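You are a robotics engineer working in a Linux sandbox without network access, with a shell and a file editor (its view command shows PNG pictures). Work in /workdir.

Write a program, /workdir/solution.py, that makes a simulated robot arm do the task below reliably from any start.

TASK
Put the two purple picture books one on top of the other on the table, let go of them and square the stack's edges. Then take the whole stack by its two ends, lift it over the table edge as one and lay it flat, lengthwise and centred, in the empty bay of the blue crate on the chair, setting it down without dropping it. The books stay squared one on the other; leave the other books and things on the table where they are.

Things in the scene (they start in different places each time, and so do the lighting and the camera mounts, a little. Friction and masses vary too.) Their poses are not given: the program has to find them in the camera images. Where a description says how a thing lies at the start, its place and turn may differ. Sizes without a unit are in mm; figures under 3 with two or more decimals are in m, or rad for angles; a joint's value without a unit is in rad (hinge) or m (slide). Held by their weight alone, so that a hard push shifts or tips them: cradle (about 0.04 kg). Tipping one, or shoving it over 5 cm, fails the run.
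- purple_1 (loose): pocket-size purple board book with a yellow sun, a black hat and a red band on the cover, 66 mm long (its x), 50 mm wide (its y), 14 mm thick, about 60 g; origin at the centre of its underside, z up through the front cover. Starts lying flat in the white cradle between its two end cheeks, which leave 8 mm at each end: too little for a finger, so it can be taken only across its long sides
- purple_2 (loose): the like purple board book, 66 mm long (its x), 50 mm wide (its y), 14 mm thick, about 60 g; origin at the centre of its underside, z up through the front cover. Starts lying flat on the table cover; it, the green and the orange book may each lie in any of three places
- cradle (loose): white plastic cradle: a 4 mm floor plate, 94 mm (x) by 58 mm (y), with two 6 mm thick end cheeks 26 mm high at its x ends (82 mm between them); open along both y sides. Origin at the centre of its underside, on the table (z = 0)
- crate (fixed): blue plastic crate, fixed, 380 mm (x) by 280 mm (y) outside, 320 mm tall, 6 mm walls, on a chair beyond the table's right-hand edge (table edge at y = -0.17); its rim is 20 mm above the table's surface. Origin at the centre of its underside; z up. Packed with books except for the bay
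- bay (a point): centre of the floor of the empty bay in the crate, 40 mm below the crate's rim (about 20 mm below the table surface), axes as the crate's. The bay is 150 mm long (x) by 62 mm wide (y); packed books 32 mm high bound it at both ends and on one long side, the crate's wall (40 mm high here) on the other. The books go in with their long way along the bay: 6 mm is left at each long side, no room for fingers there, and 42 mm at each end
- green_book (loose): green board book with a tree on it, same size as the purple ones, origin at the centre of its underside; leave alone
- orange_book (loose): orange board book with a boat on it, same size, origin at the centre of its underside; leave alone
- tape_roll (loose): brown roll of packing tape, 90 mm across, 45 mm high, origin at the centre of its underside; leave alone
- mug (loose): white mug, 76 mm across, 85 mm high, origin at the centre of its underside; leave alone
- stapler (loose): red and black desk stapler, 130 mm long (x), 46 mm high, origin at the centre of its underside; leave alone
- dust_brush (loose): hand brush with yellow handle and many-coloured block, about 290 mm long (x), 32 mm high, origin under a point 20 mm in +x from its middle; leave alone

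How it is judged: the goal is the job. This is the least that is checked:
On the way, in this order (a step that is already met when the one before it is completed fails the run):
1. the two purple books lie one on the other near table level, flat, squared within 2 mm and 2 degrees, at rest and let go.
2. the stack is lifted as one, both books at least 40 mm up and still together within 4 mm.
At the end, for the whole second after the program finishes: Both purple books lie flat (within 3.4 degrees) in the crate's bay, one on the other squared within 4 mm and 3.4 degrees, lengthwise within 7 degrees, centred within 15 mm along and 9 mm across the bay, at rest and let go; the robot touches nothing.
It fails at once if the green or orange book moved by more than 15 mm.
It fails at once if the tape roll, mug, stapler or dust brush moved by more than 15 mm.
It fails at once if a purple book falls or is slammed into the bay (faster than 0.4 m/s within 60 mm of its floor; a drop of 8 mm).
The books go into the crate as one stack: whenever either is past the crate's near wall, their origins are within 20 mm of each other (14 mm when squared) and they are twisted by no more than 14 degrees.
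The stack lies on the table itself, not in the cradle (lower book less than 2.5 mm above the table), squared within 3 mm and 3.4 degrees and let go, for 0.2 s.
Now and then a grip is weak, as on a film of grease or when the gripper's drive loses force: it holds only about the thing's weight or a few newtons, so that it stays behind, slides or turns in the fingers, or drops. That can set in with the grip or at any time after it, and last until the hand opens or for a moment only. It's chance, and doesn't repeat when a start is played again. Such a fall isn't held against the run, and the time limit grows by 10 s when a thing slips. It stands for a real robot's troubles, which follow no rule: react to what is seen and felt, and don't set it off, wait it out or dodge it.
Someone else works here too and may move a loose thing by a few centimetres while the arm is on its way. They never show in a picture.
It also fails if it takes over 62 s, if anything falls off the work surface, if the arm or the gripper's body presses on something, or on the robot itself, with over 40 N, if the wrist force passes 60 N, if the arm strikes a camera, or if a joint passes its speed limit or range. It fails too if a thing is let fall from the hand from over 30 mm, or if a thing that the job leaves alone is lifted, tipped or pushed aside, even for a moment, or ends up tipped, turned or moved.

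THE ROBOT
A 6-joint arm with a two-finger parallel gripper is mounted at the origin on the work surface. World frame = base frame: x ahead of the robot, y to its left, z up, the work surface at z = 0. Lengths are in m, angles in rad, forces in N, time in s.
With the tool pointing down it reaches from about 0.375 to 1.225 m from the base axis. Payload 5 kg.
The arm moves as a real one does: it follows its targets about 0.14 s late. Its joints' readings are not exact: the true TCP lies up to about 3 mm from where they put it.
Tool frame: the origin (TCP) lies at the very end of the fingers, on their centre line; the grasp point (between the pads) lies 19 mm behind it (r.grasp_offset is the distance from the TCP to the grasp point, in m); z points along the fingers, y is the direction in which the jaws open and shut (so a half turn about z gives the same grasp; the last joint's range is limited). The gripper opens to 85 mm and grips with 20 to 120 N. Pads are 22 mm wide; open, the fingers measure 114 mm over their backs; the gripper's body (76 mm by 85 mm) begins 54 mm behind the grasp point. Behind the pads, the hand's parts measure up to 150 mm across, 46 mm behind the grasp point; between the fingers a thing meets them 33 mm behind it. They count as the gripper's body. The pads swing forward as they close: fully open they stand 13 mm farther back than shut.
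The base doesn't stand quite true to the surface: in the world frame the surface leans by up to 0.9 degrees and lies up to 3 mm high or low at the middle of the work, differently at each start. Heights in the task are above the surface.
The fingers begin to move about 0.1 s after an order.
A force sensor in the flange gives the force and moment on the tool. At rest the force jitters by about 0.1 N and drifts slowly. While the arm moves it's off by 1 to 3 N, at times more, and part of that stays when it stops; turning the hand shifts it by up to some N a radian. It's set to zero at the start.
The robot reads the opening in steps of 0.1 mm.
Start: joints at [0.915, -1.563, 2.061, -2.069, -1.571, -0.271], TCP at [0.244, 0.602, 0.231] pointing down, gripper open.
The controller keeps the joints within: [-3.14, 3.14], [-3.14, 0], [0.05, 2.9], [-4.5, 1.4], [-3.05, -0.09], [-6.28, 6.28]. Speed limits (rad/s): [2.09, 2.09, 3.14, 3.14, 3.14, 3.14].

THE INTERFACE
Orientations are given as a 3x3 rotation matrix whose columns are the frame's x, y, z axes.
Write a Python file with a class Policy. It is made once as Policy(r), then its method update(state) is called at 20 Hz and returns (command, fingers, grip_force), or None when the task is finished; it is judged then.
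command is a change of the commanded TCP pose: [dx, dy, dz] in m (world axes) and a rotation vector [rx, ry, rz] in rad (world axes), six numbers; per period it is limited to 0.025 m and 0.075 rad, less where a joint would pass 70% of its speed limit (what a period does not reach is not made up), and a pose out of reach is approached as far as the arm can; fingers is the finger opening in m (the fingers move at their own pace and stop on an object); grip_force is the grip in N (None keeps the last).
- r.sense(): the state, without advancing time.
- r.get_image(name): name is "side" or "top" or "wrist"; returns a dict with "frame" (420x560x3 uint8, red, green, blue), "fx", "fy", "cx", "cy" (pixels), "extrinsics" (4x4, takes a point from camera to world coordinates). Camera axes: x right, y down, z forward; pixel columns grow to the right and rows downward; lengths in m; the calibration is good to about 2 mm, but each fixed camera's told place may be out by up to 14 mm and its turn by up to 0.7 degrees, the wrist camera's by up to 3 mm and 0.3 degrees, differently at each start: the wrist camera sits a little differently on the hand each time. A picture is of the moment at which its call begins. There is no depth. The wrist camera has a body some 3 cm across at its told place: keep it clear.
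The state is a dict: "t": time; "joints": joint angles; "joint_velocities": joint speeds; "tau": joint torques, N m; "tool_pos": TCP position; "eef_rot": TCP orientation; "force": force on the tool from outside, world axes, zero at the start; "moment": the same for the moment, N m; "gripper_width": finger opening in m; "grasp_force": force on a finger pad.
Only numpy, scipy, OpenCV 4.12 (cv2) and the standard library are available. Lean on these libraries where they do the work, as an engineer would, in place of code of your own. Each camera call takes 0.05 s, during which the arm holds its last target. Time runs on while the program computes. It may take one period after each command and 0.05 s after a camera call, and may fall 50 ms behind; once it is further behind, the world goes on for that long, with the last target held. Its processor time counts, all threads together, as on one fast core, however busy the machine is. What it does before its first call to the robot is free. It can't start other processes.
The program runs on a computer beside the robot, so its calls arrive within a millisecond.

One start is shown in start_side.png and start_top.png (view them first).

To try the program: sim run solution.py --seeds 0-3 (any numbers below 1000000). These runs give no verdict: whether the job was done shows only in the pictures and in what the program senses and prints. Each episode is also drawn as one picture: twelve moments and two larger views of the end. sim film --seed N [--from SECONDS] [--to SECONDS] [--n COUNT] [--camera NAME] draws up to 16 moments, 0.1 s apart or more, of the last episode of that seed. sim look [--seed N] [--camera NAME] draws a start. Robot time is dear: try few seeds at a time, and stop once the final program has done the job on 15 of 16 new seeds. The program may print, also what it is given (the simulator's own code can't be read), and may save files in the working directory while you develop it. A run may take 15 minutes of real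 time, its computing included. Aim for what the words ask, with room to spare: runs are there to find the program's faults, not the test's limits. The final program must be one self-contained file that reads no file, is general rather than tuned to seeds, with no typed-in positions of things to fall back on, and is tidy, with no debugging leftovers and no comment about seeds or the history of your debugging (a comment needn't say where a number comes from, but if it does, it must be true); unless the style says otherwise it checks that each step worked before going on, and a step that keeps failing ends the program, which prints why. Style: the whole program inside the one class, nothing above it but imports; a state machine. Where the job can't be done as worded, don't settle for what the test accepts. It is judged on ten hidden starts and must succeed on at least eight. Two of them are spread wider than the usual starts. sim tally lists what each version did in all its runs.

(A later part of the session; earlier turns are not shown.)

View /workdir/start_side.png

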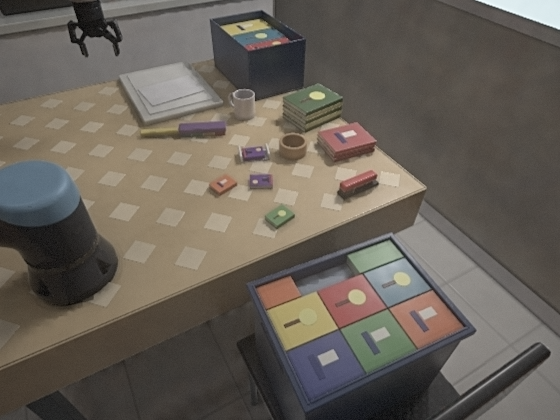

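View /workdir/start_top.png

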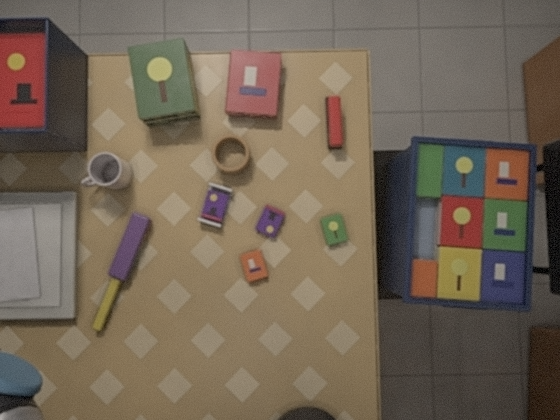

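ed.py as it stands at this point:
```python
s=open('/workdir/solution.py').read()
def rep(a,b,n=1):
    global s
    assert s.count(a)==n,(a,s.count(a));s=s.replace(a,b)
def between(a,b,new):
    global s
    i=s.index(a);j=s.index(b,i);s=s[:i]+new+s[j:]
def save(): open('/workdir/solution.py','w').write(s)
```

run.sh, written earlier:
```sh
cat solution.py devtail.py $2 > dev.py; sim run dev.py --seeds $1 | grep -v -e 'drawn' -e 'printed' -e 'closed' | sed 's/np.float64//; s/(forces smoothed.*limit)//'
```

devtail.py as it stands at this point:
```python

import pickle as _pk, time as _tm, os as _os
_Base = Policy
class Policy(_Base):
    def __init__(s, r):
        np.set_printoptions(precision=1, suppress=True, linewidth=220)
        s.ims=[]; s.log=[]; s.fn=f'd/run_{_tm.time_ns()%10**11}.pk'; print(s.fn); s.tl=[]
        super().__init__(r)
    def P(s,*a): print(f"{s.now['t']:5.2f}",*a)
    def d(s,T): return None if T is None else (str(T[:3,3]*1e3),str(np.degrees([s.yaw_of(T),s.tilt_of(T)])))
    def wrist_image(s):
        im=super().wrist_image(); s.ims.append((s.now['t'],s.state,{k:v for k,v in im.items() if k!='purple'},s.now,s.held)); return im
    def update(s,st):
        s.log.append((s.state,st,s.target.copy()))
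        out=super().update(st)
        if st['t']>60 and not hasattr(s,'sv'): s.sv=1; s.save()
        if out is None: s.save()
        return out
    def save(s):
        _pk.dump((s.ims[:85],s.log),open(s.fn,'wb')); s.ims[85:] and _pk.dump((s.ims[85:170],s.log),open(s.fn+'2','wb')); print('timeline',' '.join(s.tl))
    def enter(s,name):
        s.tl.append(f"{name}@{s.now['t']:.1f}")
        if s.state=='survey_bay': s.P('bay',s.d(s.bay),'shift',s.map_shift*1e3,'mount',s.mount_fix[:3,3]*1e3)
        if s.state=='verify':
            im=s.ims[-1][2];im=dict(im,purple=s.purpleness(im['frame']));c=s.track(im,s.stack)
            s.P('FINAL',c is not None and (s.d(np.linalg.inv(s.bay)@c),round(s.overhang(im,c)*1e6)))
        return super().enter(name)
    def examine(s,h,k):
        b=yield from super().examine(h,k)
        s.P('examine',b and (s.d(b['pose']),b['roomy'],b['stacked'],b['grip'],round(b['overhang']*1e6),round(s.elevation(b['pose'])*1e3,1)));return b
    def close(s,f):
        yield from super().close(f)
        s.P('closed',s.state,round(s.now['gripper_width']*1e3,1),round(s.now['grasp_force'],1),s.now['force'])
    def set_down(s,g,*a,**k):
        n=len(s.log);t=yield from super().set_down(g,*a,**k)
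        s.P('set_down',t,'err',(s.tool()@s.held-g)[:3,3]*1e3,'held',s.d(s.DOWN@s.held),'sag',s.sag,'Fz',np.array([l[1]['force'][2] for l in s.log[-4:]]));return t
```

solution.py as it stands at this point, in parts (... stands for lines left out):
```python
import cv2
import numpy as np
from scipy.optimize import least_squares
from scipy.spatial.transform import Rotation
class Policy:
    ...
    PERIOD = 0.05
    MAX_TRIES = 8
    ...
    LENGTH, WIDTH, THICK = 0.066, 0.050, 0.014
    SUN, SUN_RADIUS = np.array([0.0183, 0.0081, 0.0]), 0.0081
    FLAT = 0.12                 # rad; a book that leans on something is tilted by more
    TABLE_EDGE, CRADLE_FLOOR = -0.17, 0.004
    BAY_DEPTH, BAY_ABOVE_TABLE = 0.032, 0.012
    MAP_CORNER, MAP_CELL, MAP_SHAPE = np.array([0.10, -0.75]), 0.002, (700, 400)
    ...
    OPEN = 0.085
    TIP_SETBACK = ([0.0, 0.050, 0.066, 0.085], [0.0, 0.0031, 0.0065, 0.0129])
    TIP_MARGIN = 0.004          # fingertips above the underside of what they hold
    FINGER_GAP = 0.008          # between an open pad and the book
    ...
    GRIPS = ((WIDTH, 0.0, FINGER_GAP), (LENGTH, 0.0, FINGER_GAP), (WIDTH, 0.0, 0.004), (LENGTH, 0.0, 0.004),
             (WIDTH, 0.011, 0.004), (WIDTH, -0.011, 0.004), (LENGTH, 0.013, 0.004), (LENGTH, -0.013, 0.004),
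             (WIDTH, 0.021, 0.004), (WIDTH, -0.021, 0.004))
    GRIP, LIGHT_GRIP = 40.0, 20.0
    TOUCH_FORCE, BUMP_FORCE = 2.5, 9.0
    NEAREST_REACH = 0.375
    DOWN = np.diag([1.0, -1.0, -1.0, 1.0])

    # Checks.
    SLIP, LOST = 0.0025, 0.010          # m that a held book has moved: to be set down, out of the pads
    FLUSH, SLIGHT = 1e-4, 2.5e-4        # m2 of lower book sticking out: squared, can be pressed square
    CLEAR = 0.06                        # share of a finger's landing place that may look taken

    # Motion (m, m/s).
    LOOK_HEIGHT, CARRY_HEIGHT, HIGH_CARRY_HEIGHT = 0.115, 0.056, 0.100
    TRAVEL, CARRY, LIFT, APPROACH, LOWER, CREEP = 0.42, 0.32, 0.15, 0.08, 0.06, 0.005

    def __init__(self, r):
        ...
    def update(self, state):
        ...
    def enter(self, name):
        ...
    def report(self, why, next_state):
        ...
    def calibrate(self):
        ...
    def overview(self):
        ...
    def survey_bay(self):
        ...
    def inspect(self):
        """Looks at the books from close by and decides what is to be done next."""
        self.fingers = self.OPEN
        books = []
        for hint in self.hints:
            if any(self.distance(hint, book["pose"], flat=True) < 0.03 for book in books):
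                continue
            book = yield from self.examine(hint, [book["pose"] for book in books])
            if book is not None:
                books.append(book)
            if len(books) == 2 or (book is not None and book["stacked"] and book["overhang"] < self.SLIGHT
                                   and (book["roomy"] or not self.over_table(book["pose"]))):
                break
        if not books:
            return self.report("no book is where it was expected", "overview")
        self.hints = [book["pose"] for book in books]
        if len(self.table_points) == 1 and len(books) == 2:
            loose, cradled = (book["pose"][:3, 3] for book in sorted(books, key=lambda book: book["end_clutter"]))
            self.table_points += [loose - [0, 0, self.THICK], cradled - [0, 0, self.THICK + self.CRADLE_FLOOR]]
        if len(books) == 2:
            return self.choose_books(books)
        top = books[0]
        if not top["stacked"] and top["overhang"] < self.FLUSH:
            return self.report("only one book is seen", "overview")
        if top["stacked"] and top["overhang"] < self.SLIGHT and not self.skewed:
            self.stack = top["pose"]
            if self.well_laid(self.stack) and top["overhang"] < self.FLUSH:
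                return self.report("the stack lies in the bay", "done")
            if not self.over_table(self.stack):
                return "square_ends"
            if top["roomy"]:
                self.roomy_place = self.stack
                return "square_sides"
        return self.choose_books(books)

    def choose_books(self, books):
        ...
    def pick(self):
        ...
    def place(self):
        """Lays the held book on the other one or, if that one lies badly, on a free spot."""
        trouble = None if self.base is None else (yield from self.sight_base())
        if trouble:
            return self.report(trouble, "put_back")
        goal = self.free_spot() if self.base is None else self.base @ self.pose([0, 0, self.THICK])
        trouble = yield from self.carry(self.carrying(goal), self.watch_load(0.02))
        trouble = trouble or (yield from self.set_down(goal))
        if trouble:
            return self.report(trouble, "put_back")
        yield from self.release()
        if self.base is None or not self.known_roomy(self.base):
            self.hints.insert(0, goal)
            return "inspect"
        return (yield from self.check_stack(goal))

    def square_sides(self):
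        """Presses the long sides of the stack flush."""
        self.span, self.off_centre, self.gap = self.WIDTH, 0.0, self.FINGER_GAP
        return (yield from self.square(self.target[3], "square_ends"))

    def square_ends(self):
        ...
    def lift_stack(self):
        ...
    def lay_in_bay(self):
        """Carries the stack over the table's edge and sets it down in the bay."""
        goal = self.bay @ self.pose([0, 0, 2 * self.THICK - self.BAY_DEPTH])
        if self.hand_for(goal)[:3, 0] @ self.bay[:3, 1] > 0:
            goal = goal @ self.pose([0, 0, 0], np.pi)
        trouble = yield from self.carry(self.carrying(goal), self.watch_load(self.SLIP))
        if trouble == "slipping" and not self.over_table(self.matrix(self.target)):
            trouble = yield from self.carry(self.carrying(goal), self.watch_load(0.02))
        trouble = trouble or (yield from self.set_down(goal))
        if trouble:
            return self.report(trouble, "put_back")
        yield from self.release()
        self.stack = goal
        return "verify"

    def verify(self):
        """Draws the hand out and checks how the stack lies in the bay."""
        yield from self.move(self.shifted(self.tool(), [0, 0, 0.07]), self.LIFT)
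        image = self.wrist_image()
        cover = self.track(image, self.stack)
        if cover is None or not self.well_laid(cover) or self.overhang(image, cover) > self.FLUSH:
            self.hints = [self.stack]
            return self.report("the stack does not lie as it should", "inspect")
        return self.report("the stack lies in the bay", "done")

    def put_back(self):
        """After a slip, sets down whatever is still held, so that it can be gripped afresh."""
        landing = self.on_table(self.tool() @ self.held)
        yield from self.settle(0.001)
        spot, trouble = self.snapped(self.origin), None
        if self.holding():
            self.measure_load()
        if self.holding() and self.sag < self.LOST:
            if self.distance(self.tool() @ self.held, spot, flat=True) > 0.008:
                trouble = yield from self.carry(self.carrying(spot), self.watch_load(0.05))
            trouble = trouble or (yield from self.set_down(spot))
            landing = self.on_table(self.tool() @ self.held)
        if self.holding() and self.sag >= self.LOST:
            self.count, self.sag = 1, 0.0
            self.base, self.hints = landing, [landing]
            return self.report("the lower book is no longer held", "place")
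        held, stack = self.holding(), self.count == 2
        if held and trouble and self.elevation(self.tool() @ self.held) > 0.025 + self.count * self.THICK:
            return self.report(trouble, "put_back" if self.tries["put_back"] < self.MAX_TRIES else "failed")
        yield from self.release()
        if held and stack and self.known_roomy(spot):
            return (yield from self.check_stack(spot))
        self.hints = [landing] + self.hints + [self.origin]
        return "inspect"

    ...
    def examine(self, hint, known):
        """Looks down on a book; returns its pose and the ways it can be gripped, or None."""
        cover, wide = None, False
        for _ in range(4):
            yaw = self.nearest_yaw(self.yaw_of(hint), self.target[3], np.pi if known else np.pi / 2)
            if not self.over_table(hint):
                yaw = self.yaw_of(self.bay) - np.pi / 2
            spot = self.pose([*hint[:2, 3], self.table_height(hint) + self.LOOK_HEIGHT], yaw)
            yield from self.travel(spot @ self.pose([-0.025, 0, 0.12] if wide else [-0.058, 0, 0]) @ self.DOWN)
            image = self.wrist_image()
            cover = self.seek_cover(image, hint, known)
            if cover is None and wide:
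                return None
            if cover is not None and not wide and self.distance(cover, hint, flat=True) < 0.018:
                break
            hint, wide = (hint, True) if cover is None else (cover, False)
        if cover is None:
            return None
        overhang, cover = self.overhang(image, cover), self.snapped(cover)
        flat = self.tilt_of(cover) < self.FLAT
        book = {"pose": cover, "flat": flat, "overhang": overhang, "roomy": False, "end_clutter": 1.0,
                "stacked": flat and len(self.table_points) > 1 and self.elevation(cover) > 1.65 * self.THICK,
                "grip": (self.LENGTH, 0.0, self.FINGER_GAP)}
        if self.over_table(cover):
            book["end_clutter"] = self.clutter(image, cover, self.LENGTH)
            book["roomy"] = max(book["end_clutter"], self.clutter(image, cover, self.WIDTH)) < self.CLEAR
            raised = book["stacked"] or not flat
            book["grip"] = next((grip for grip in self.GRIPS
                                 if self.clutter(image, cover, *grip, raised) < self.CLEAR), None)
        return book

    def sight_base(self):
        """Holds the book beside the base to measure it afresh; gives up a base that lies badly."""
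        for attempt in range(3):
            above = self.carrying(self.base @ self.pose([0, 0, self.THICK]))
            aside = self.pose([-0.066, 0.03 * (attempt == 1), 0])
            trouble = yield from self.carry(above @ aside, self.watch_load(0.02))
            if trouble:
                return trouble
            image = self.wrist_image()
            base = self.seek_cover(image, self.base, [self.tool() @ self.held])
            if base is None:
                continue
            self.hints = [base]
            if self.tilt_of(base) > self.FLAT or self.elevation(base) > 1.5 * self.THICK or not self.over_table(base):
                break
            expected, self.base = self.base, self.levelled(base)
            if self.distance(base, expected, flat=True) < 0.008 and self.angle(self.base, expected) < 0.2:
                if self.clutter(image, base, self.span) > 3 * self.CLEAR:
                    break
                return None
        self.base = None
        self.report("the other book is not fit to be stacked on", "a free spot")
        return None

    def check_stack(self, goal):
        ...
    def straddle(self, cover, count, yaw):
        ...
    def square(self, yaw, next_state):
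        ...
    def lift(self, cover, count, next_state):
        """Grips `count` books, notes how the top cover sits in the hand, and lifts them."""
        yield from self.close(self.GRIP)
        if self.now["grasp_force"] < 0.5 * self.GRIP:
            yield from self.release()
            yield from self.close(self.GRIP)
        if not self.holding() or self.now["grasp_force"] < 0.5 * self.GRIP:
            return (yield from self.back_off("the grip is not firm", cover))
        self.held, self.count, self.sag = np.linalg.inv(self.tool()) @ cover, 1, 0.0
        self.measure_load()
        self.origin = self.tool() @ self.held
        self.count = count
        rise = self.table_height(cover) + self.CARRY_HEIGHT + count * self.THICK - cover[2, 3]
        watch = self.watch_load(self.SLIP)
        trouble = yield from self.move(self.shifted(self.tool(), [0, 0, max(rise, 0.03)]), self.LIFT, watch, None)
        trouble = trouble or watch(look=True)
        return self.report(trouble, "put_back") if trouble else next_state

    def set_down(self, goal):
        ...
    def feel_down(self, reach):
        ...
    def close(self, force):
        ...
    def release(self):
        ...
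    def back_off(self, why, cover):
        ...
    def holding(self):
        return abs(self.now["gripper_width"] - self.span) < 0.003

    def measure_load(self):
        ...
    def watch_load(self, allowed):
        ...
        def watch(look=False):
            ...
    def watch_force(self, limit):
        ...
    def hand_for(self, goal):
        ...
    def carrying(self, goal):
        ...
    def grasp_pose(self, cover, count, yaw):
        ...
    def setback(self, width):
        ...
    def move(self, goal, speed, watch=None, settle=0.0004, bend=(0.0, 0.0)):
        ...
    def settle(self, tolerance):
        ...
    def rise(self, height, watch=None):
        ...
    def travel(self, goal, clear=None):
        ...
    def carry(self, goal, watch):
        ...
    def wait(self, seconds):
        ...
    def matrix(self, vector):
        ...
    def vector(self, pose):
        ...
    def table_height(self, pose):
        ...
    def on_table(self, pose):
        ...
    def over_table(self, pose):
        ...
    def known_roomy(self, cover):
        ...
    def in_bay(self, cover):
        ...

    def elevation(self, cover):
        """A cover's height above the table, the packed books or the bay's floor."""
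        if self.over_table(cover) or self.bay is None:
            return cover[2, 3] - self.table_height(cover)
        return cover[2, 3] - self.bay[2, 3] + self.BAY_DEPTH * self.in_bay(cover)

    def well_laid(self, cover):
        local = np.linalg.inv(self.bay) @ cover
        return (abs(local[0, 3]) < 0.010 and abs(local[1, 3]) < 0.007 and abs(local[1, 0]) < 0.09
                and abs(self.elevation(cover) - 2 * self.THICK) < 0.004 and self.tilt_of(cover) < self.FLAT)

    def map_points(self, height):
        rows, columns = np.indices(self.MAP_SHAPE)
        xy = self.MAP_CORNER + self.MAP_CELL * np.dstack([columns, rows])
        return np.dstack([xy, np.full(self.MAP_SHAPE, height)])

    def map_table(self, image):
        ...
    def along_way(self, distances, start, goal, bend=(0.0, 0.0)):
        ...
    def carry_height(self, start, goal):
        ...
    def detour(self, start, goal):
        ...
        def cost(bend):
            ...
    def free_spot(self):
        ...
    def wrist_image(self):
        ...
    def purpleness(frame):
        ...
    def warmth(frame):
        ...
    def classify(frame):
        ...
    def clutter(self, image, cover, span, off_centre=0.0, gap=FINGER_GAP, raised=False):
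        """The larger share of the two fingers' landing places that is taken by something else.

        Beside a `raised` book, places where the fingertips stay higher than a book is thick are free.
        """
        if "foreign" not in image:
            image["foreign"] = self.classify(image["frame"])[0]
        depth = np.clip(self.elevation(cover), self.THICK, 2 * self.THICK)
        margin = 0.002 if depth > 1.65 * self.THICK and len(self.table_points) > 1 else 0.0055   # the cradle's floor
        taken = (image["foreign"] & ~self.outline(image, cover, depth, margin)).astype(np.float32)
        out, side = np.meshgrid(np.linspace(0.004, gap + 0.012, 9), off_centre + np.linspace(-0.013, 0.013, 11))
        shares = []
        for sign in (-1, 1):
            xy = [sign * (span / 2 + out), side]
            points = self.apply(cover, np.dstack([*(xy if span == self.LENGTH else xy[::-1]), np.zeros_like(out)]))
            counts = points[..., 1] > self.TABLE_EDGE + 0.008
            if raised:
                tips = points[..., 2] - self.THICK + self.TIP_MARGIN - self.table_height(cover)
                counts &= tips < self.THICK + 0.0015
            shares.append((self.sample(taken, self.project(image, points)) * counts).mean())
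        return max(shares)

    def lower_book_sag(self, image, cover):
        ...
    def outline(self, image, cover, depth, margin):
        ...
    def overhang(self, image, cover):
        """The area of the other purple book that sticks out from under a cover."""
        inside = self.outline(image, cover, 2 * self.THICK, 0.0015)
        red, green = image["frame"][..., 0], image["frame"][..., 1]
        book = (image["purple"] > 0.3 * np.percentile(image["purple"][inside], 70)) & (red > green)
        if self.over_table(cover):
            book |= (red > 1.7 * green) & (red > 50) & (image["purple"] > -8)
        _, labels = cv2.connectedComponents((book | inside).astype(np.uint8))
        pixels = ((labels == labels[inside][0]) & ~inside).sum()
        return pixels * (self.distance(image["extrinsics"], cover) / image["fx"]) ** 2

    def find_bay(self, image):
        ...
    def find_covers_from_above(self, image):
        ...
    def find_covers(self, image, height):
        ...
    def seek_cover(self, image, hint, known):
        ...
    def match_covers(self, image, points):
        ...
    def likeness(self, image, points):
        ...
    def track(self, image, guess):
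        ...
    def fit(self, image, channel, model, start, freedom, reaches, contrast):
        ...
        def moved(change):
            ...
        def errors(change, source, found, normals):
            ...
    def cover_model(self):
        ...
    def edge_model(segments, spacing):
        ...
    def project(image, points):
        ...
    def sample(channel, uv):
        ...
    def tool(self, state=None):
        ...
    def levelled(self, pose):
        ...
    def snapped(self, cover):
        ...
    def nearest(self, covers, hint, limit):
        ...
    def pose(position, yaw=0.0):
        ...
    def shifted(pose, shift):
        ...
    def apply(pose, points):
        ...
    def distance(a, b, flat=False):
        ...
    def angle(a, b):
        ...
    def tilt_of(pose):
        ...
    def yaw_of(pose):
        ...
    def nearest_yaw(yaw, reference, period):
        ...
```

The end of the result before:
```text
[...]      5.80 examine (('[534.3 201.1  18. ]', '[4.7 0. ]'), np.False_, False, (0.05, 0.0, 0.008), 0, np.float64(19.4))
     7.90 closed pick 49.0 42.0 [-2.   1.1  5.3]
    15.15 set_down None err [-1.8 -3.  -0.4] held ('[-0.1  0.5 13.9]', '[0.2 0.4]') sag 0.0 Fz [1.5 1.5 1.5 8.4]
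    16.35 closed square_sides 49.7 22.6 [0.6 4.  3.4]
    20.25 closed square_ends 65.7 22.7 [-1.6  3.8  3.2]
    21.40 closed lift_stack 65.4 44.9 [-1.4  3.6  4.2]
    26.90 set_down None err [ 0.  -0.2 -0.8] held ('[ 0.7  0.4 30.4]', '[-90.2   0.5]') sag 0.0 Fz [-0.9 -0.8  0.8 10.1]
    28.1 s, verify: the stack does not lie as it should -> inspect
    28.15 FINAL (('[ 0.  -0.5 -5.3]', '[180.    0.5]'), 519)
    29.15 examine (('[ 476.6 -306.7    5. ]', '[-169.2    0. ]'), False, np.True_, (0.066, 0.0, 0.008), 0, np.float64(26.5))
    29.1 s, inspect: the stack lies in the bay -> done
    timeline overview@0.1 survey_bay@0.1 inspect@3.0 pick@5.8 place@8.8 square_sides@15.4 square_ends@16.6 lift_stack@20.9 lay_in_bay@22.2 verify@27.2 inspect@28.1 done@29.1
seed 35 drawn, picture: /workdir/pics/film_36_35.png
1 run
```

```bash
cd /workdir; python3 - <<'E'
from ed import *
between("    def verify(self):","    def put_back",'''    def verify(self):
        """Draws the hand out and checks how the stack lies in the bay."""
        yield from self.move(self.shifted(self.tool(), [0, 0, 0.06]), self.LIFT, settle=None)
        book = yield from self.examine(self.stack, [])
        if book is not None and self.well_laid(book):
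            return self.report("the stack lies in the bay", "done")
        self.hints = [self.stack]
        return self.report("the stack does not lie as it should", "inspect")

''')
rep('if self.well_laid(self.stack) and top["overhang"] < self.FLUSH:','if self.well_laid(top):')
between("    def well_laid","    def map_points",'''    def well_laid(self, book):
        local = np.linalg.inv(self.bay) @ book["pose"]
        return (book["flat"] and book["overhang"] < self.FLUSH and abs(local[1, 0]) < 0.09
                and abs(local[0, 3]) < 0.010 and abs(local[1, 3]) < 0.007
                and abs(self.elevation(book["pose"]) - 2 * self.THICK) < 0.005)

''')
rep('''        book = (image["purple"] > 0.3 * np.percentile(image["purple"][inside], 70)) & (red > green)
        if self.over_table(cover):
            book |= (red > 1.7 * green) & (red > 50) & (image["purple"] > -8)
''','''        purple = image["purple"] / max(np.percentile(image["purple"][inside], 70), 1.0) * (red > green)
        if self.over_table(cover):
            book = (purple > 0.3) | ((red > 1.7 * green) & (red > 50) & (image["purple"] > -8))
        else:
            book = purple > 0.45    # not the book's image in the glossy wall, nor the red packed book
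''')
between("            if len(books) == 2 or (book is not None","        if not books:",'''            if len(books) == 2 or (book is not None and book["on_other"]):
                break
''')
between('        book = {"pose": cover','    def sight_base','''        stacked = flat and len(self.table_points) > 1 and self.elevation(cover) > 1.65 * self.THICK
        end_clutter, roomy, grip = 1.0, False, (self.LENGTH, 0.0, self.FINGER_GAP)
        if self.over_table(cover):
            end_clutter = self.clutter(image, cover, self.LENGTH)
            roomy = max(end_clutter, self.clutter(image, cover, self.WIDTH)) < self.CLEAR
            grip = next((grip for grip in self.GRIPS
                         if self.clutter(image, cover, *grip, stacked or not flat) < self.CLEAR), None)
        on_other = stacked and (roomy or overhang > 0.4 * self.FLUSH or not self.over_table(cover))
        return {"pose": cover, "flat": flat, "stacked": stacked, "on_other": on_other, "overhang": overhang,
                "end_clutter": end_clutter, "roomy": roomy, "grip": grip}

''')
rep('''        for attempt in range(3):
            above = self.carrying(self.base @ self.pose([0, 0, self.THICK]))
            aside = self.pose([-0.066, 0.03 * (attempt == 1), 0])
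            trouble = yield from self.carry(above @ aside, self.watch_load(0.02))
''','''        misses = 0
        for _ in range(4):
            above = self.carrying(self.base @ self.pose([0, 0, self.THICK]))
            aside = self.pose([(-0.066, -0.115, -0.020, -0.066)[misses], 0, 0])
            trouble = yield from self.carry(above @ aside, self.watch_load(self.OUT))
''')
rep('''            if base is None:
                continue
            self.hints = [base]
''','''            if base is None:
                misses += 1
                continue
            self.hints, misses = [base], 0
''')
rep("self.watch_load(0.02)","self.watch_load(self.OUT)",2)
rep("self.watch_load(0.05)","self.watch_load(np.inf)")
rep('''    SLIP, LOST = 0.0025, 0.010          # m that a held book has moved: to be set down, out of the pads
''','''    SLIP, OUT = 0.0025, 0.020           # m that the held cover has moved: noticeably, too far to go on
    LOST = 0.010                        # m that the lower book has slid when it leaves the pads
''')
rep('''return abs(self.now["gripper_width"] - self.span) < 0.003''','''return self.now["gripper_width"] > self.span - 0.003''')
rep('''        if not self.holding() or self.now["grasp_force"] < 0.5 * self.GRIP:''','''        if abs(self.now["gripper_width"] - self.span) > 0.003 or self.now["grasp_force"] < 0.5 * self.GRIP:''')
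rep("gap + 0.012, 9)","gap + 0.016, 9)")
save()
t=open('devtail.py').read()
i=t.index("        if s.state=='verify':");j=t.index("        return super().enter")
t=t[:i]+t[j:]
t=t.replace("        s.P('examine',b","        if s.state=='verify': s.P('FINAL',b and (s.d(np.linalg.inv(s.bay)@b['pose']),round(b['overhang']*1e6)));return b\n        s.P('examine',b")
open('devtail.py','w').write(t)
E
cat > i_G.py <<'E'

_Log = Policy
class Policy(_Log):
    """Dev only: the first end grip catches the top book alone."""
    def grasp_pose(s, cover, count, yaw):
        if s.state=='square_ends' and s.tries['square_ends']==1: count=1
        return super().grasp_pose(cover,count,yaw)
E
rm d/run_*; sh run.sh 36 i_G.py;  sh run.sh 37 i_E.py; cat -n solution.py | sed -n 1,620p
```

```text
seed 36: ran (43.45 s, 0.15 s of it while the program computed)
  peaks : {'wrist_N': 12.73, 'joint_speed': 0.54}
    d/run_39753269737.pk
     3.02 bay ('[ 481.8 -303.4   15.4]', '[-1.6  0. ]') shift [-0.2  2.6] mount [-1.1 -0.3 -0.1]
     4.38 examine (('[481.6 -20.1  14.7]', '[114.4   0. ]'), np.True_, False, (0.05, 0.0, 0.008), 0, (11.2))
     5.88 examine (('[558.7 262.   18.1]', '[10.9  0. ]'), np.False_, False, (0.05, 0.0, 0.008), 0, (14.7))
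    13.97 set_down None err [0.1 0.2 0.3] held ('[-0.3  0.4 12.6]', '[0.1 0.8]') sag 0.0 Fz [ 0.1 -0.2  1.1  7.7]
    20.2 s, lift_stack: slipping -> put_back
    22.07 set_down None err [ 0.3 -0.1 -0.1] held ('[-1.2  0.7 15.3]', '[-90.   1.]') sag 0.0 Fz [ 0.2  0.1  0.1 11.8]
    40.08 set_down None err [-0.1 -0.1 -0.3] held ('[-0.7  0.5 30.4]', '[-89.9   1.3]') sag 0.0 Fz [-0.7 -0.6  0.8  5.2]
    42.02 FINAL (('[ 0.  -1.8 -5.2]', '[-179.9    0. ]'), 0)
    42.0 s, verify: the stack lies in the bay -> done
    timeline overview@0.1 survey_bay@0.1 inspect@3.0 pick@5.9 place@8.8 square_sides@14.2 square_ends@15.4 lift_stack@19.5 put_back@20.2 square_sides@22.3 square_ends@26.1 lift_stack@30.5 lay_in_bay@31.8 verify@40.3 done@42.0
1 run
seed 37: ran (42.95 s, 0.05 s of it while the program computed)
  peaks : {'wrist_N': 9.85, 'joint_speed': 0.48}
    d/run_16237915470.pk
     2.95 bay ('[ 521.4 -291.3   15.9]', '[5.2 0. ]') shift [-12.6  -5.3] mount [ 0.8 -1.1 -1.1]
     4.55 examine (('[461.6 117.4  10.8]', '[-24.1   0. ]'), np.True_, False, (0.05, 0.0, 0.008), 0, (6.9))
     6.20 examine (('[467.4 301.3  11.8]', '[-23.4   0. ]'), np.False_, False, (0.05, 0.0, 0.008), 0, (7.8))
    8.7 s, pick: slipping -> put_back
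    10.20 examine (('[469.2 305.1  12. ]', '[-23.6   0. ]'), np.False_, np.False_, (0.05, 0.0, 0.008), 0, (18.2))
    11.15 examine (('[461.7 118.   10.4]', '[-24.   0.]'), np.True_, np.False_, (0.05, 0.0, 0.008), 0, (13.6))
    14.90 INJECT [468.1 305.4  50.9]
    15.4 s, place: dropped -> put_back
    18.60 examine (('[461.7 118.   10.6]', '[-24.   0.]'), np.True_, np.False_, (0.05, 0.0, 0.008), 0, (13.7))
    20.40 examine None
    20.4 s, inspect: only one book is seen -> overview
    24.05 examine (('[460.9 118.4  10.1]', '[-24.   0.]'), np.True_, np.False_, (0.05, 0.0, 0.008), 0, (13.2))
    24.1 s, inspect: only one book is seen -> overview
    27.95 examine (('[460.9 118.4  10. ]', '[-24.   0.]'), np.True_, np.False_, (0.05, 0.0, 0.008), 0, (13.2))
    27.9 s, inspect: only one book is seen -> overview
    31.85 examine (('[460.9 118.4  10.1]', '[-24.   0.]'), np.True_, np.False_, (0.05, 0.0, 0.008), 0, (13.2))
    31.9 s, inspect: only one book is seen -> overview
    35.75 examine (('[460.8 118.4  10. ]', '[-24.1   0. ]'), np.True_, np.False_, (0.05, 0.0, 0.008), 0, (13.2))
    35.8 s, inspect: only one book is seen -> overview
    39.65 examine (('[460.8 118.4  10. ]', '[-24.   0.]'), np.True_, np.False_, (0.05, 0.0, 0.008), 0, (13.2))
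    39.6 s, inspect: only one book is seen -> overview
    giving up: step 'inspect' keeps failing
    timeline overview@0.1 survey_bay@0.1 inspect@3.0 pick@6.2 put_back@8.7 inspect@9.2 pick@11.2 place@14.8 put_back@15.4 inspect@15.9 overview@20.4 inspect@22.1 overview@24.1 inspect@26.0 overview@27.9 inspect@29.9 overview@31.9 inspect@33.8 overview@35.8 inspect@37.7 overview@39.6 inspect@41.6
1 run
     1	import cv2
     2	import numpy as np
     3	from scipy.optimize import least_squares
     4	from scipy.spatial.transform import Rotation
     5	
     6	
     7	class Policy:
     8	    """Stacks the two purple books, squares them and lays the stack in the crate's bay.
     9	
    10	    A state machine: each state is a generator that yields once a period and returns the name
    11	    of the next state. Poses are 4x4 matrices. A book's frame lies at the centre of its front
    12	    cover, x towards the sun, z up. The bay's lies level with the covers of the packed books,
    13	    x along the bay, y towards the crate's near wall.
    14	    """
    15	
    16	    PERIOD = 0.05
    17	    MAX_TRIES = 8
    18	
    19	    # The scene (m).
    20	    LENGTH, WIDTH, THICK = 0.066, 0.050, 0.014
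    21	    SUN, SUN_RADIUS = np.array([0.0183, 0.0081, 0.0]), 0.0081
    22	    FLAT = 0.12                 # rad; a book that leans on something is tilted by more
    23	    TABLE_EDGE, CRADLE_FLOOR = -0.17, 0.004
    24	    BAY_DEPTH, BAY_ABOVE_TABLE = 0.032, 0.012
    25	    MAP_CORNER, MAP_CELL, MAP_SHAPE = np.array([0.10, -0.75]), 0.002, (700, 400)
    26	
    27	    # The hand (m, N).
    28	    OPEN = 0.085
    29	    TIP_SETBACK = ([0.0, 0.050, 0.066, 0.085], [0.0, 0.0031, 0.0065, 0.0129])
    30	    TIP_MARGIN = 0.004          # fingertips above the underside of what they hold
    31	    FINGER_GAP = 0.008          # between an open pad and the book
    32	    # Ways to grip one book, best first: its size between the pads, how far off centre, the open gap.
    33	    GRIPS = ((WIDTH, 0.0, FINGER_GAP), (LENGTH, 0.0, FINGER_GAP), (WIDTH, 0.0, 0.004), (LENGTH, 0.0, 0.004),
    34	             (WIDTH, 0.011, 0.004), (WIDTH, -0.011, 0.004), (LENGTH, 0.013, 0.004), (LENGTH, -0.013, 0.004),
    35	             (WIDTH, 0.021, 0.004), (WIDTH, -0.021, 0.004))
    36	    GRIP, LIGHT_GRIP = 40.0, 20.0
    37	    TOUCH_FORCE, BUMP_FORCE = 2.5, 9.0
    38	    NEAREST_REACH = 0.375
    39	    DOWN = np.diag([1.0, -1.0, -1.0, 1.0])
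    40	
    41	    # Checks.
    42	    SLIP, OUT = 0.0025, 0.020           # m that the held cover has moved: noticeably, too far to go on
    43	    LOST = 0.010                        # m that the lower book has slid when it leaves the pads
    44	    FLUSH, SLIGHT = 1e-4, 2.5e-4        # m2 of lower book sticking out: squared, can be pressed square
    45	    CLEAR = 0.06                        # share of a finger's landing place that may look taken
    46	
    47	    # Motion (m, m/s).
    48	    LOOK_HEIGHT, CARRY_HEIGHT, HIGH_CARRY_HEIGHT = 0.115, 0.056, 0.100
    49	    TRAVEL, CARRY, LIFT, APPROACH, LOWER, CREEP = 0.42, 0.32, 0.15, 0.08, 0.06, 0.005
    50	
    51	    def __init__(self, r):
    52	        cv2.setNumThreads(1)
    53	        self.r = r
    54	        self.cover_edges, self.cover_points, self.cover_shades = self.cover_model()
    55	        self.bay_edges = self.edge_model(
    56	            [((-0.0765, -0.025, 0), (-0.0765, 0.022, 0)), ((0.0765, 0.022, 0), (0.0765, -0.025, 0)),
    57	             ((0.070, -0.0325, 0), (-0.070, -0.0325, 0))], 0.002)
    58	        self.now = r.sense()
    59	        self.home = self.tool()
    60	        self.target = np.r_[self.home[:3, 3], self.yaw_of(self.home), 0.0, 0.0]
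    61	        self.commanded = self.home
    62	        self.fingers, self.grip = self.OPEN, self.GRIP
    63	        self.mount_fix = np.eye(4)      # from the wrist camera's told frame to its true one
    64	        self.bay = self.rough_bay = None
    65	        self.room = self.tall = None    # table maps: distance to any thing, to a tall thing
    66	        self.map_shift = np.zeros(2)
    67	        self.table_points = []
    68	        self.hints = []                 # rough book poses still to be inspected
    69	        self.upper = self.base = self.stack = None
    70	        self.roomy_place = None         # where a book was last seen to have room all round
    71	        self.skewed = False             # pressing did not square the stack
    72	        self.restacked = False          # the top book has been laid anew on the book under it
    73	        self.span = self.WIDTH          # the book's size between the pads
    74	        self.off_centre = 0.0           # the pads' place along the gripped sides
    75	        self.gap = self.FINGER_GAP
    76	        self.held = None                # the held top cover in the tool frame
    77	        self.count = 0                  # books in the hand
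    78	        self.sag = 0.0                  # how far the lower one has slid away from the upper
    79	        self.origin = None              # where the held cover was picked up
    80	        self.tries = {}
    81	        self.state = "calibrate"
    82	        self.step = self.calibrate()
    83	
    84	    def update(self, state):
    85	        self.now = state
    86	        while True:
    87	            try:
    88	                next(self.step)
    89	                break
    90	            except StopIteration as end:
    91	                if not self.enter(end.value):
    92	                    return None
    93	        goal, last = self.matrix(self.target), self.commanded
    94	        self.commanded = goal
    95	        turn = Rotation.from_matrix(goal[:3, :3] @ last[:3, :3].T).as_rotvec()
    96	        return np.r_[goal[:3, 3] - last[:3, 3], turn], self.fingers, self.grip
    97	
    98	    def enter(self, name):
    99	        """Switches to a state; False when the program is over."""
   100	        if name in ("done", "failed"):
   101	            return False
   102	        self.tries[name] = self.tries.get(name, 0) + 1
   103	        if self.tries[name] > self.MAX_TRIES and self.held is None:
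   104	            print(f"giving up: step '{name}' keeps failing")
   105	            return False
   106	        self.state, self.step = name, getattr(self, name)()
   107	        return True
   108	
   109	    def report(self, why, next_state):
   110	        print(f"{self.now['t']:.1f} s, {self.state}: {why} -> {next_state}")
   111	        return next_state
   112	
   113	    # ------------------------------------------------------------------ states
   114	
   115	    def calibrate(self):
   116	        """Finds the wrist camera's true place from the outline of the open pads."""
   117	        yield
   118	        image = self.r.get_image("wrist")
   119	        y, z = self.now["gripper_width"] / 2, -self.setback(self.OPEN)
   120	        pads = self.edge_model(
   121	            [((0.008, -y, z), (-0.008, -y, z)), ((-0.011, -y, z - 0.004), (-0.011, -y, z - 0.030)),
   122	             ((-0.008, y, z), (0.008, y, z)), ((-0.011, y, z - 0.025), (-0.011, y, z - 0.004))], 0.001)
   123	        grey = cv2.GaussianBlur(image["frame"].astype(np.float32).mean(2), (0, 0), 0.8)
   124	        tool, told = self.tool(), image["extrinsics"]
   125	        seen, share = self.fit(image, grey, pads, tool, [0.01] * 3 + [3e-4] * 3, (18, 7, 3), 8)
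   126	        if share < 0.7 or self.distance(seen, tool) > 0.008:
   127	            aside = self.shifted(tool, [0.0, -0.04, 0.0])
   128	            yield from self.move(aside, self.TRAVEL)
   129	            return self.report("the pads are not clearly seen", "calibrate")
   130	        self.mount_fix = np.linalg.inv(told) @ tool @ np.linalg.inv(seen) @ told
   131	        return "overview"
   132	
   133	    def overview(self):
   134	        """With the arm out of the way, finds the books, the crate and the free table from above."""
   135	        self.fingers = self.OPEN
   136	        yield from self.travel(self.home)
   137	        image = self.r.get_image("top")
   138	        covers = self.find_covers_from_above(image)
   139	        if self.bay is None:
   140	            self.rough_bay = self.find_bay(image)
   141	            if self.rough_bay is None:
   142	                return self.report("the bay is not seen", "overview")
   143	        if not covers or (len(covers) < 2 and self.bay is None):
   144	            return self.report("a purple book is missing", "overview")
   145	        self.map_table(image)
   146	        covers.sort(key=lambda cover: self.clutter(image, cover, self.LENGTH) - self.clutter(image, cover, self.WIDTH))
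   147	        self.hints = [self.shifted(cover, [*self.map_shift, 0.0]) for cover in covers]
   148	        return "survey_bay" if self.bay is None else "inspect"
   149	
   150	    def survey_bay(self):
   151	        """Measures the bay from over the packed books, so that their side is hidden behind their edge."""
   152	        height = self.LOOK_HEIGHT + 0.01 * (self.tries["survey_bay"] - 1)
   153	        yield from self.travel(self.rough_bay @ self.pose([0.022, 0.006, height], -np.pi / 2) @ self.DOWN)
   154	        image = self.wrist_image()
   155	        bay, share = self.find_bay(image), 0.0
   156	        if bay is not None:
   157	            bay, share = self.fit(image, self.warmth(image["frame"]), self.bay_edges, bay,
   158	                                  [1, 1, 1, 1e-4, 1e-4, 1], (22, 12, 5, 3), 8)
   159	        if share < 0.8 or abs(bay[2, 3] - self.BAY_ABOVE_TABLE) > 0.018:
   160	            return self.report("the bay's edges are not clearly seen", "survey_bay")
   161	        self.map_shift = self.map_shift + (bay - self.rough_bay)[:2, 3]
   162	        self.rough_bay = self.levelled(bay)
   163	        if (np.linalg.inv(bay) @ image["extrinsics"])[1, 3] > -0.036:
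   164	            return self.report("the camera is not far enough out", "survey_bay")
   165	        self.bay = self.rough_bay
   166	        self.hints = [self.shifted(hint, [*self.map_shift, 0.0]) for hint in self.hints]
   167	        self.table_points = [self.bay[:3, 3] - [0, 0, self.BAY_ABOVE_TABLE]]
   168	        return "inspect"
   169	
   170	    def inspect(self):
   171	        """Looks at the books from close by and decides what is to be done next."""
   172	        self.fingers = self.OPEN
   173	        books = []
   174	        for hint in self.hints:
   175	            if any(self.distance(hint, book["pose"], flat=True) < 0.03 for book in books):
   176	                continue
   177	            book = yield from self.examine(hint, [book["pose"] for book in books])
   178	            if book is not None:
   179	                books.append(book)
   180	            if len(books) == 2 or (book is not None and book["on_other"]):
   181	                break
   182	        if not books:
   183	            return self.report("no book is where it was expected", "overview")
   184	        self.hints = [book["pose"] for book in books]
   185	        if len(self.table_points) == 1 and len(books) == 2:
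   186	            loose, cradled = (book["pose"][:3, 3] for book in sorted(books, key=lambda book: book["end_clutter"]))
   187	            self.table_points += [loose - [0, 0, self.THICK], cradled - [0, 0, self.THICK + self.CRADLE_FLOOR]]
   188	        if len(books) == 2:
   189	            return self.choose_books(books)
   190	        top = books[0]
   191	        if not top["stacked"] and top["overhang"] < self.FLUSH:
   192	            return self.report("only one book is seen", "overview")
   193	        if top["stacked"] and top["overhang"] < self.SLIGHT and not self.skewed:
   194	            self.stack = top["pose"]
   195	            if self.well_laid(top):
   196	                return self.report("the stack lies in the bay", "done")
   197	            if not self.over_table(self.stack):
   198	                return "square_ends"
   199	            if top["roomy"]:
   200	                self.roomy_place = self.stack
< truncated lines 242-400 >
... * self.THICK or not self.over_table(base):
   360	                break
   361	            expected, self.base = self.base, self.levelled(base)
   362	            if self.distance(base, expected, flat=True) < 0.008 and self.angle(self.base, expected) < 0.2:
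   363	                if self.clutter(image, base, self.span) > 3 * self.CLEAR:
   364	                    break
   365	                return None
   366	        self.base = None
   367	        self.report("the other book is not fit to be stacked on", "a free spot")
   368	        return None
   369	
   370	    def check_stack(self, goal):
   371	        """Checks, with the fingers still beside it, that the top book lies where it was put."""
   372	        image = self.wrist_image()
   373	        cover = self.track(image, goal)
   374	        if (cover is None or self.distance(cover, goal) > 0.005 or self.angle(self.levelled(cover), goal) > 0.04
   375	                or self.overhang(image, cover) > self.SLIGHT):
   376	            return (yield from self.back_off("the book does not lie square on the other", goal))
   377	        self.stack = self.levelled(cover)
   378	        return "square_sides"
   379	
   380	    def straddle(self, cover, count, yaw):
   381	        """Brings the open fingers round `count` books; returns the top cover as last seen, or None."""
   382	        hand = self.grasp_pose(cover, count, yaw)
   383	        around = (self.distance(self.tool(), hand, flat=True) < 0.004 and self.angle(self.tool(), hand) < 0.1
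   384	                  and self.tool()[2, 3] < cover[2, 3])
   385	        clear = max(cover[2, 3], self.table_height(cover) + 0.025) + 0.02
   386	        if not around:
   387	            yield from self.rise(clear)
   388	        self.fingers = self.span + 2 * self.gap
   389	        for _ in range(0 if around else 3):
   390	            over = hand @ self.pose([0, 0, -count * self.THICK - 0.008])
   391	            yield from self.travel(over, clear)
   392	            image = self.wrist_image()
   393	            seen = self.track(image, cover)
   394	            if seen is None:
   395	                seen = self.nearest(self.find_covers(image, cover[2, 3]), cover, 0.07)
   396	            if seen is None or (count == 2 and self.overhang(image, seen) > 1.5 * self.SLIGHT):
   397	                return None
   398	            around = self.distance(seen, cover, flat=True) < 0.005
   399	            if not around and self.distance(seen, cover, flat=True) > 0.012:
   400	                return None
   401	            cover = self.snapped(seen)
   402	            hand = self.grasp_pose(cover, count, self.target[3])
   403	            if around:
   404	                break
   405	        if not around:
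   406	            return None
   407	        bump = self.watch_force(self.BUMP_FORCE)
   408	        start = hand @ self.pose([0, 0, (np.linalg.inv(hand) @ self.tool())[2, 3]])
   409	        if self.distance(start, self.tool()) > 0.001:
   410	            yield from self.move(start, self.APPROACH, settle=None)
   411	        if (yield from self.move(hand, self.APPROACH, bump)):
   412	            return None
   413	        return cover
   414	
   415	    def square(self, yaw, next_state):
   416	        """Closes the pads on both books at once and lets go again."""
   417	        cover = yield from self.straddle(self.stack, 2, yaw)
   418	        if cover is None:
   419	            return (yield from self.back_off("could not get the fingers round the stack", self.stack))
   420	        yield from self.close(self.LIGHT_GRIP)
   421	        excess = self.now["gripper_width"] - self.span
   422	        yield from self.release()
   423	        seen = self.track(self.wrist_image(), cover)
   424	        self.skewed = excess > 0.0003
   425	        if self.skewed or excess < -0.003 or seen is None or self.tilt_of(seen) > self.FLAT:
   426	            return (yield from self.back_off("the edges are not flush", cover))
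   427	        self.stack = self.levelled(seen)
   428	        if next_state == "lift_stack":
   429	            yield from self.wait(0.4)
   430	        return next_state
   431	
   432	    def lift(self, cover, count, next_state):
   433	        """Grips `count` books, notes how the top cover sits in the hand, and lifts them."""
   434	        yield from self.close(self.GRIP)
   435	        if self.now["grasp_force"] < 0.5 * self.GRIP:
   436	            yield from self.release()
   437	            yield from self.close(self.GRIP)
   438	        if abs(self.now["gripper_width"] - self.span) > 0.003 or self.now["grasp_force"] < 0.5 * self.GRIP:
   439	            return (yield from self.back_off("the grip is not firm", cover))
   440	        self.held, self.count, self.sag = np.linalg.inv(self.tool()) @ cover, 1, 0.0
   441	        self.measure_load()
   442	        self.origin = self.tool() @ self.held
   443	        self.count = count
   444	        rise = self.table_height(cover) + self.CARRY_HEIGHT + count * self.THICK - cover[2, 3]
   445	        watch = self.watch_load(self.SLIP)
   446	        trouble = yield from self.move(self.shifted(self.tool(), [0, 0, max(rise, 0.03)]), self.LIFT, watch, None)
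   447	        trouble = trouble or watch(look=True)
   448	        return self.report(trouble, "put_back") if trouble else next_state
   449	
   450	    def set_down(self, goal):
   451	        """Lowers the held cover to `goal` until the load is felt or seen to rest; returns any trouble."""
   452	        self.grip = self.LIGHT_GRIP
   453	        for _ in range(6):
   454	            seen = self.measure_load()
   455	            if self.sag >= self.LOST:
   456	                return "lower book lost"
   457	            # A top book that has lost its partner sits deep in the hand: the fingertips stick out below it.
   458	            stick_out = -self.held[2, 3] - self.setback(self.span) - self.count * self.THICK
   459	            gap = max(stick_out, 0.0) + self.sag + (0.003 if seen else 0.008)
   460	            near = self.shifted(self.hand_for(goal), [0, 0, gap])
   461	            if near[2, 3] > self.tool()[2, 3]:
   462	                break
   463	            yield from self.move(self.shifted(near, [0, 0, self.tool()[2, 3] - near[2, 3]]), self.APPROACH, settle=None)
   464	            bump, load = self.watch_force(self.BUMP_FORCE), self.watch_load(self.SLIP)
   465	            trouble = yield from self.move(near, self.LOWER, lambda: bump() or load())
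   466	            if trouble is None:
   467	                break
   468	            if trouble == "bumped" and self.tool()[2, 3] < near[2, 3] + 0.005:
   469	                return None
   470	            if trouble != "slipping":
   471	                return trouble
   472	            yield from self.settle(0.001)
   473	        if stick_out > 0.002:
   474	            return None
   475	        return (yield from self.feel_down(gap + 0.008))
   476	
   477	    def feel_down(self, reach):
   478	        """Creeps down until the load pushes back or, in a weak grip, rides up between the pads."""
   479	        self.measure_load()
   480	        depth, rest = self.held[2, 3], self.now["force"][2]
   481	        for tick in range(int(reach / (self.CREEP * self.PERIOD))):
   482	            if tick % 5 == 4 and self.measure_load():
   483	                depth = max(depth, self.held[2, 3])
   484	            if not self.holding():
   485	                return "dropped"
   486	            if self.now["force"][2] - rest > self.TOUCH_FORCE or self.held[2, 3] < depth - 0.0012:
   487	                self.target[2] = self.now["tool_pos"][2] + 0.0002
   488	                return None
   489	            self.target[2] -= self.CREEP * self.PERIOD
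   490	            yield
   491	        return "nothing is felt under the load"
   492	
   493	    def close(self, force):
   494	        """Closes only a little past the book's size, so that empty fingers do not swing into the table."""
   495	        self.fingers, self.grip = self.span - 0.008, force
   496	        yield from self.wait(0.2)
   497	        for _ in range(30):
   498	            width = self.now["gripper_width"]
   499	            yield
   500	            if abs(self.now["gripper_width"] - width) < 5e-5 and self.now["grasp_force"] > 0.6 * force:
   501	                break
   502	        yield from self.wait(0.1)
   503	
   504	    def release(self):
   505	        self.fingers, self.held, self.count = self.span + 2 * self.gap, None, 0
   506	        for _ in range(30):
   507	            yield
   508	            if self.now["gripper_width"] > self.fingers - 0.002:
   509	                break
   510	
   511	    def back_off(self, why, cover):
   512	        yield from self.release()
   513	        self.hints = [cover] + [hint for hint in self.hints if self.distance(hint, cover, flat=True) > 0.02]
   514	        return self.report(why, "inspect")
   515	
   516	    # ------------------------------------------------------------------ the load
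   517	
   518	    def holding(self):
   519	        return self.now["gripper_width"] > self.span - 0.003
   520	
   521	    def measure_load(self):
   522	        """Updates how the load sits in the hand; False if its cover is not seen."""
   523	        tool = self.tool(self.r.sense())
   524	        image, guess = self.wrist_image(), tool @ self.held
   525	        seen = self.track(image, guess)
   526	        if seen is None:
   527	            seen = self.nearest(self.find_covers(image, guess[2, 3] - 0.005), guess, 0.02)
   528	        if seen is not None:
   529	            self.held = np.linalg.inv(tool) @ seen
   530	        cover = tool @ self.held
   531	        hidden = not self.over_table(cover) and cover[2, 3] - 2 * self.THICK < self.bay[2, 3]
   532	        if self.count == 2 and not hidden:
   533	            self.sag = self.lower_book_sag(image, cover)
   534	            if self.sag:
   535	                tool = self.tool(self.r.sense())
   536	                self.sag = self.lower_book_sag(self.wrist_image(), tool @ self.held)
   537	        return seen is not None
   538	
   539	    def watch_load(self, allowed):
   540	        """A check, to be called once a period, on whether the load stays put in the hand."""
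   541	        held, sag, ticks, unseen = self.held, self.sag, 0, 0
   542	
   543	        def watch(look=False):
   544	            nonlocal ticks, unseen
   545	            ticks += 1
   546	            if not self.holding():
   547	                return "dropped"
   548	            if look or ticks % 4 == 0 or self.now["grasp_force"] < 0.4 * self.LIGHT_GRIP:
   549	                unseen = 0 if self.measure_load() else unseen + 1
   550	            if self.sag >= self.LOST:
   551	                return "lower book lost"
   552	            slip = max(self.distance(self.held, held), 0.5 * self.WIDTH * self.angle(self.held, held), self.sag - sag)
   553	            return "slipping" if slip > allowed or unseen > 6 else None
   554	        return watch
   555	
   556	    def watch_force(self, limit):
   557	        rest = self.now["force"].copy()
   558	        return lambda: "bumped" if np.linalg.norm(self.now["force"] - rest) > limit else None
   559	
   560	    def hand_for(self, goal):
   561	        """The tool pose that puts the held cover at `goal`; a slight measured tilt is not followed."""
   562	        cover = self.DOWN @ self.held
   563	        if self.tilt_of(cover) < 0.05:
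   564	            cover = self.levelled(cover)
   565	        return goal @ np.linalg.inv(self.DOWN @ cover)
   566	
   567	    def carrying(self, goal):
   568	        """The tool pose over `goal` that keeps the load clear of what lies on the way there."""
   569	        height = self.carry_height(self.tool(), goal)
   570	        hang = max(self.count * self.THICK, -self.held[2, 3] - self.setback(self.span))
   571	        return self.shifted(self.hand_for(goal), [0, 0, self.table_height(goal) + height + hang - goal[2, 3]])
   572	
   573	    def grasp_pose(self, cover, count, yaw):
   574	        """The tool pose, nearest to `yaw`, that grips `count` books; shallower on a leaning book."""
   575	        turn = 0.0 if self.span == self.WIDTH else np.pi / 2
   576	        if np.cos(self.yaw_of(cover) + turn - yaw) < 0:
   577	            turn += np.pi
   578	        place = [self.off_centre, 0, 0] if self.span == self.WIDTH else [0, self.off_centre, 0]
   579	        hand = cover @ self.pose(place, turn) @ self.DOWN
   580	        depth = count * self.THICK - self.TIP_MARGIN - min((self.gap + 0.004) * abs(hand[2, 1]), 0.004)
   581	        return hand @ self.pose([0, 0, depth + self.setback(self.span)])
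   582	
   583	    def setback(self, width):
   584	        return np.interp(width, *self.TIP_SETBACK)
   585	
   586	    # ------------------------------------------------------------------ motion
   587	
   588	    def move(self, goal, speed, watch=None, settle=0.0004, bend=(0.0, 0.0)):
   589	        """Moves along a line whose middle is shifted by `bend`; stops at any trouble `watch` reports."""
   590	        start, end = self.target.copy(), self.vector(goal)
   591	        length = max(np.hypot(np.linalg.norm(end[:3] - start[:3]), 2.3 * np.linalg.norm(bend)), 1e-6)
   592	        turn = max(np.linalg.norm(end[3:] - start[3:]), 1e-6)
   593	        top = min(speed / length, 1.3 / turn) * self.PERIOD
   594	        gain = min(3.5 * max(speed, 0.15) / length, 5.0 / turn) * self.PERIOD ** 2
   595	        done = rate = 0.0
   596	        while done < 1.0:
   597	            rate = min(top, rate + gain, max(np.sqrt(2 * gain * (1.0 - done)) - gain / 2, gain / 2))
   598	            done = min(done + rate, 1.0)
   599	            self.target = start + done * (end - start)
   600	            self.target[:2] += 4 * done * (1 - done) * np.array(bend)
   601	            self.target[:2] *= max(self.NEAREST_REACH / np.linalg.norm(self.target[:2]), 1.0)
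   602	            yield
   603	            trouble = watch and watch()
   604	            if trouble:
   605	                if start[2] - end[2] > 0.9 * length:
   606	                    self.target[2] = self.now["tool_pos"][2] + 0.001
   607	                return trouble
   608	        if settle:
   609	            yield from self.settle(settle)
   610	        return None
   611	
   612	    def settle(self, tolerance):
   613	        """Waits for the arm to arrive, and makes up what the controller's speed limits cut off."""
   614	        for _ in range(30):
   615	            tool, goal = self.tool(), self.matrix(self.target)
   616	            if self.distance(tool, goal) < tolerance and self.angle(tool, goal) < 8 * tolerance:
   617	                return
   618	            yield
   619	            if np.abs(self.now["joint_velocities"]).max() < 0.006 and self.distance(tool, self.tool()) < 2e-5:
   620	                self.commanded = self.tool()
```

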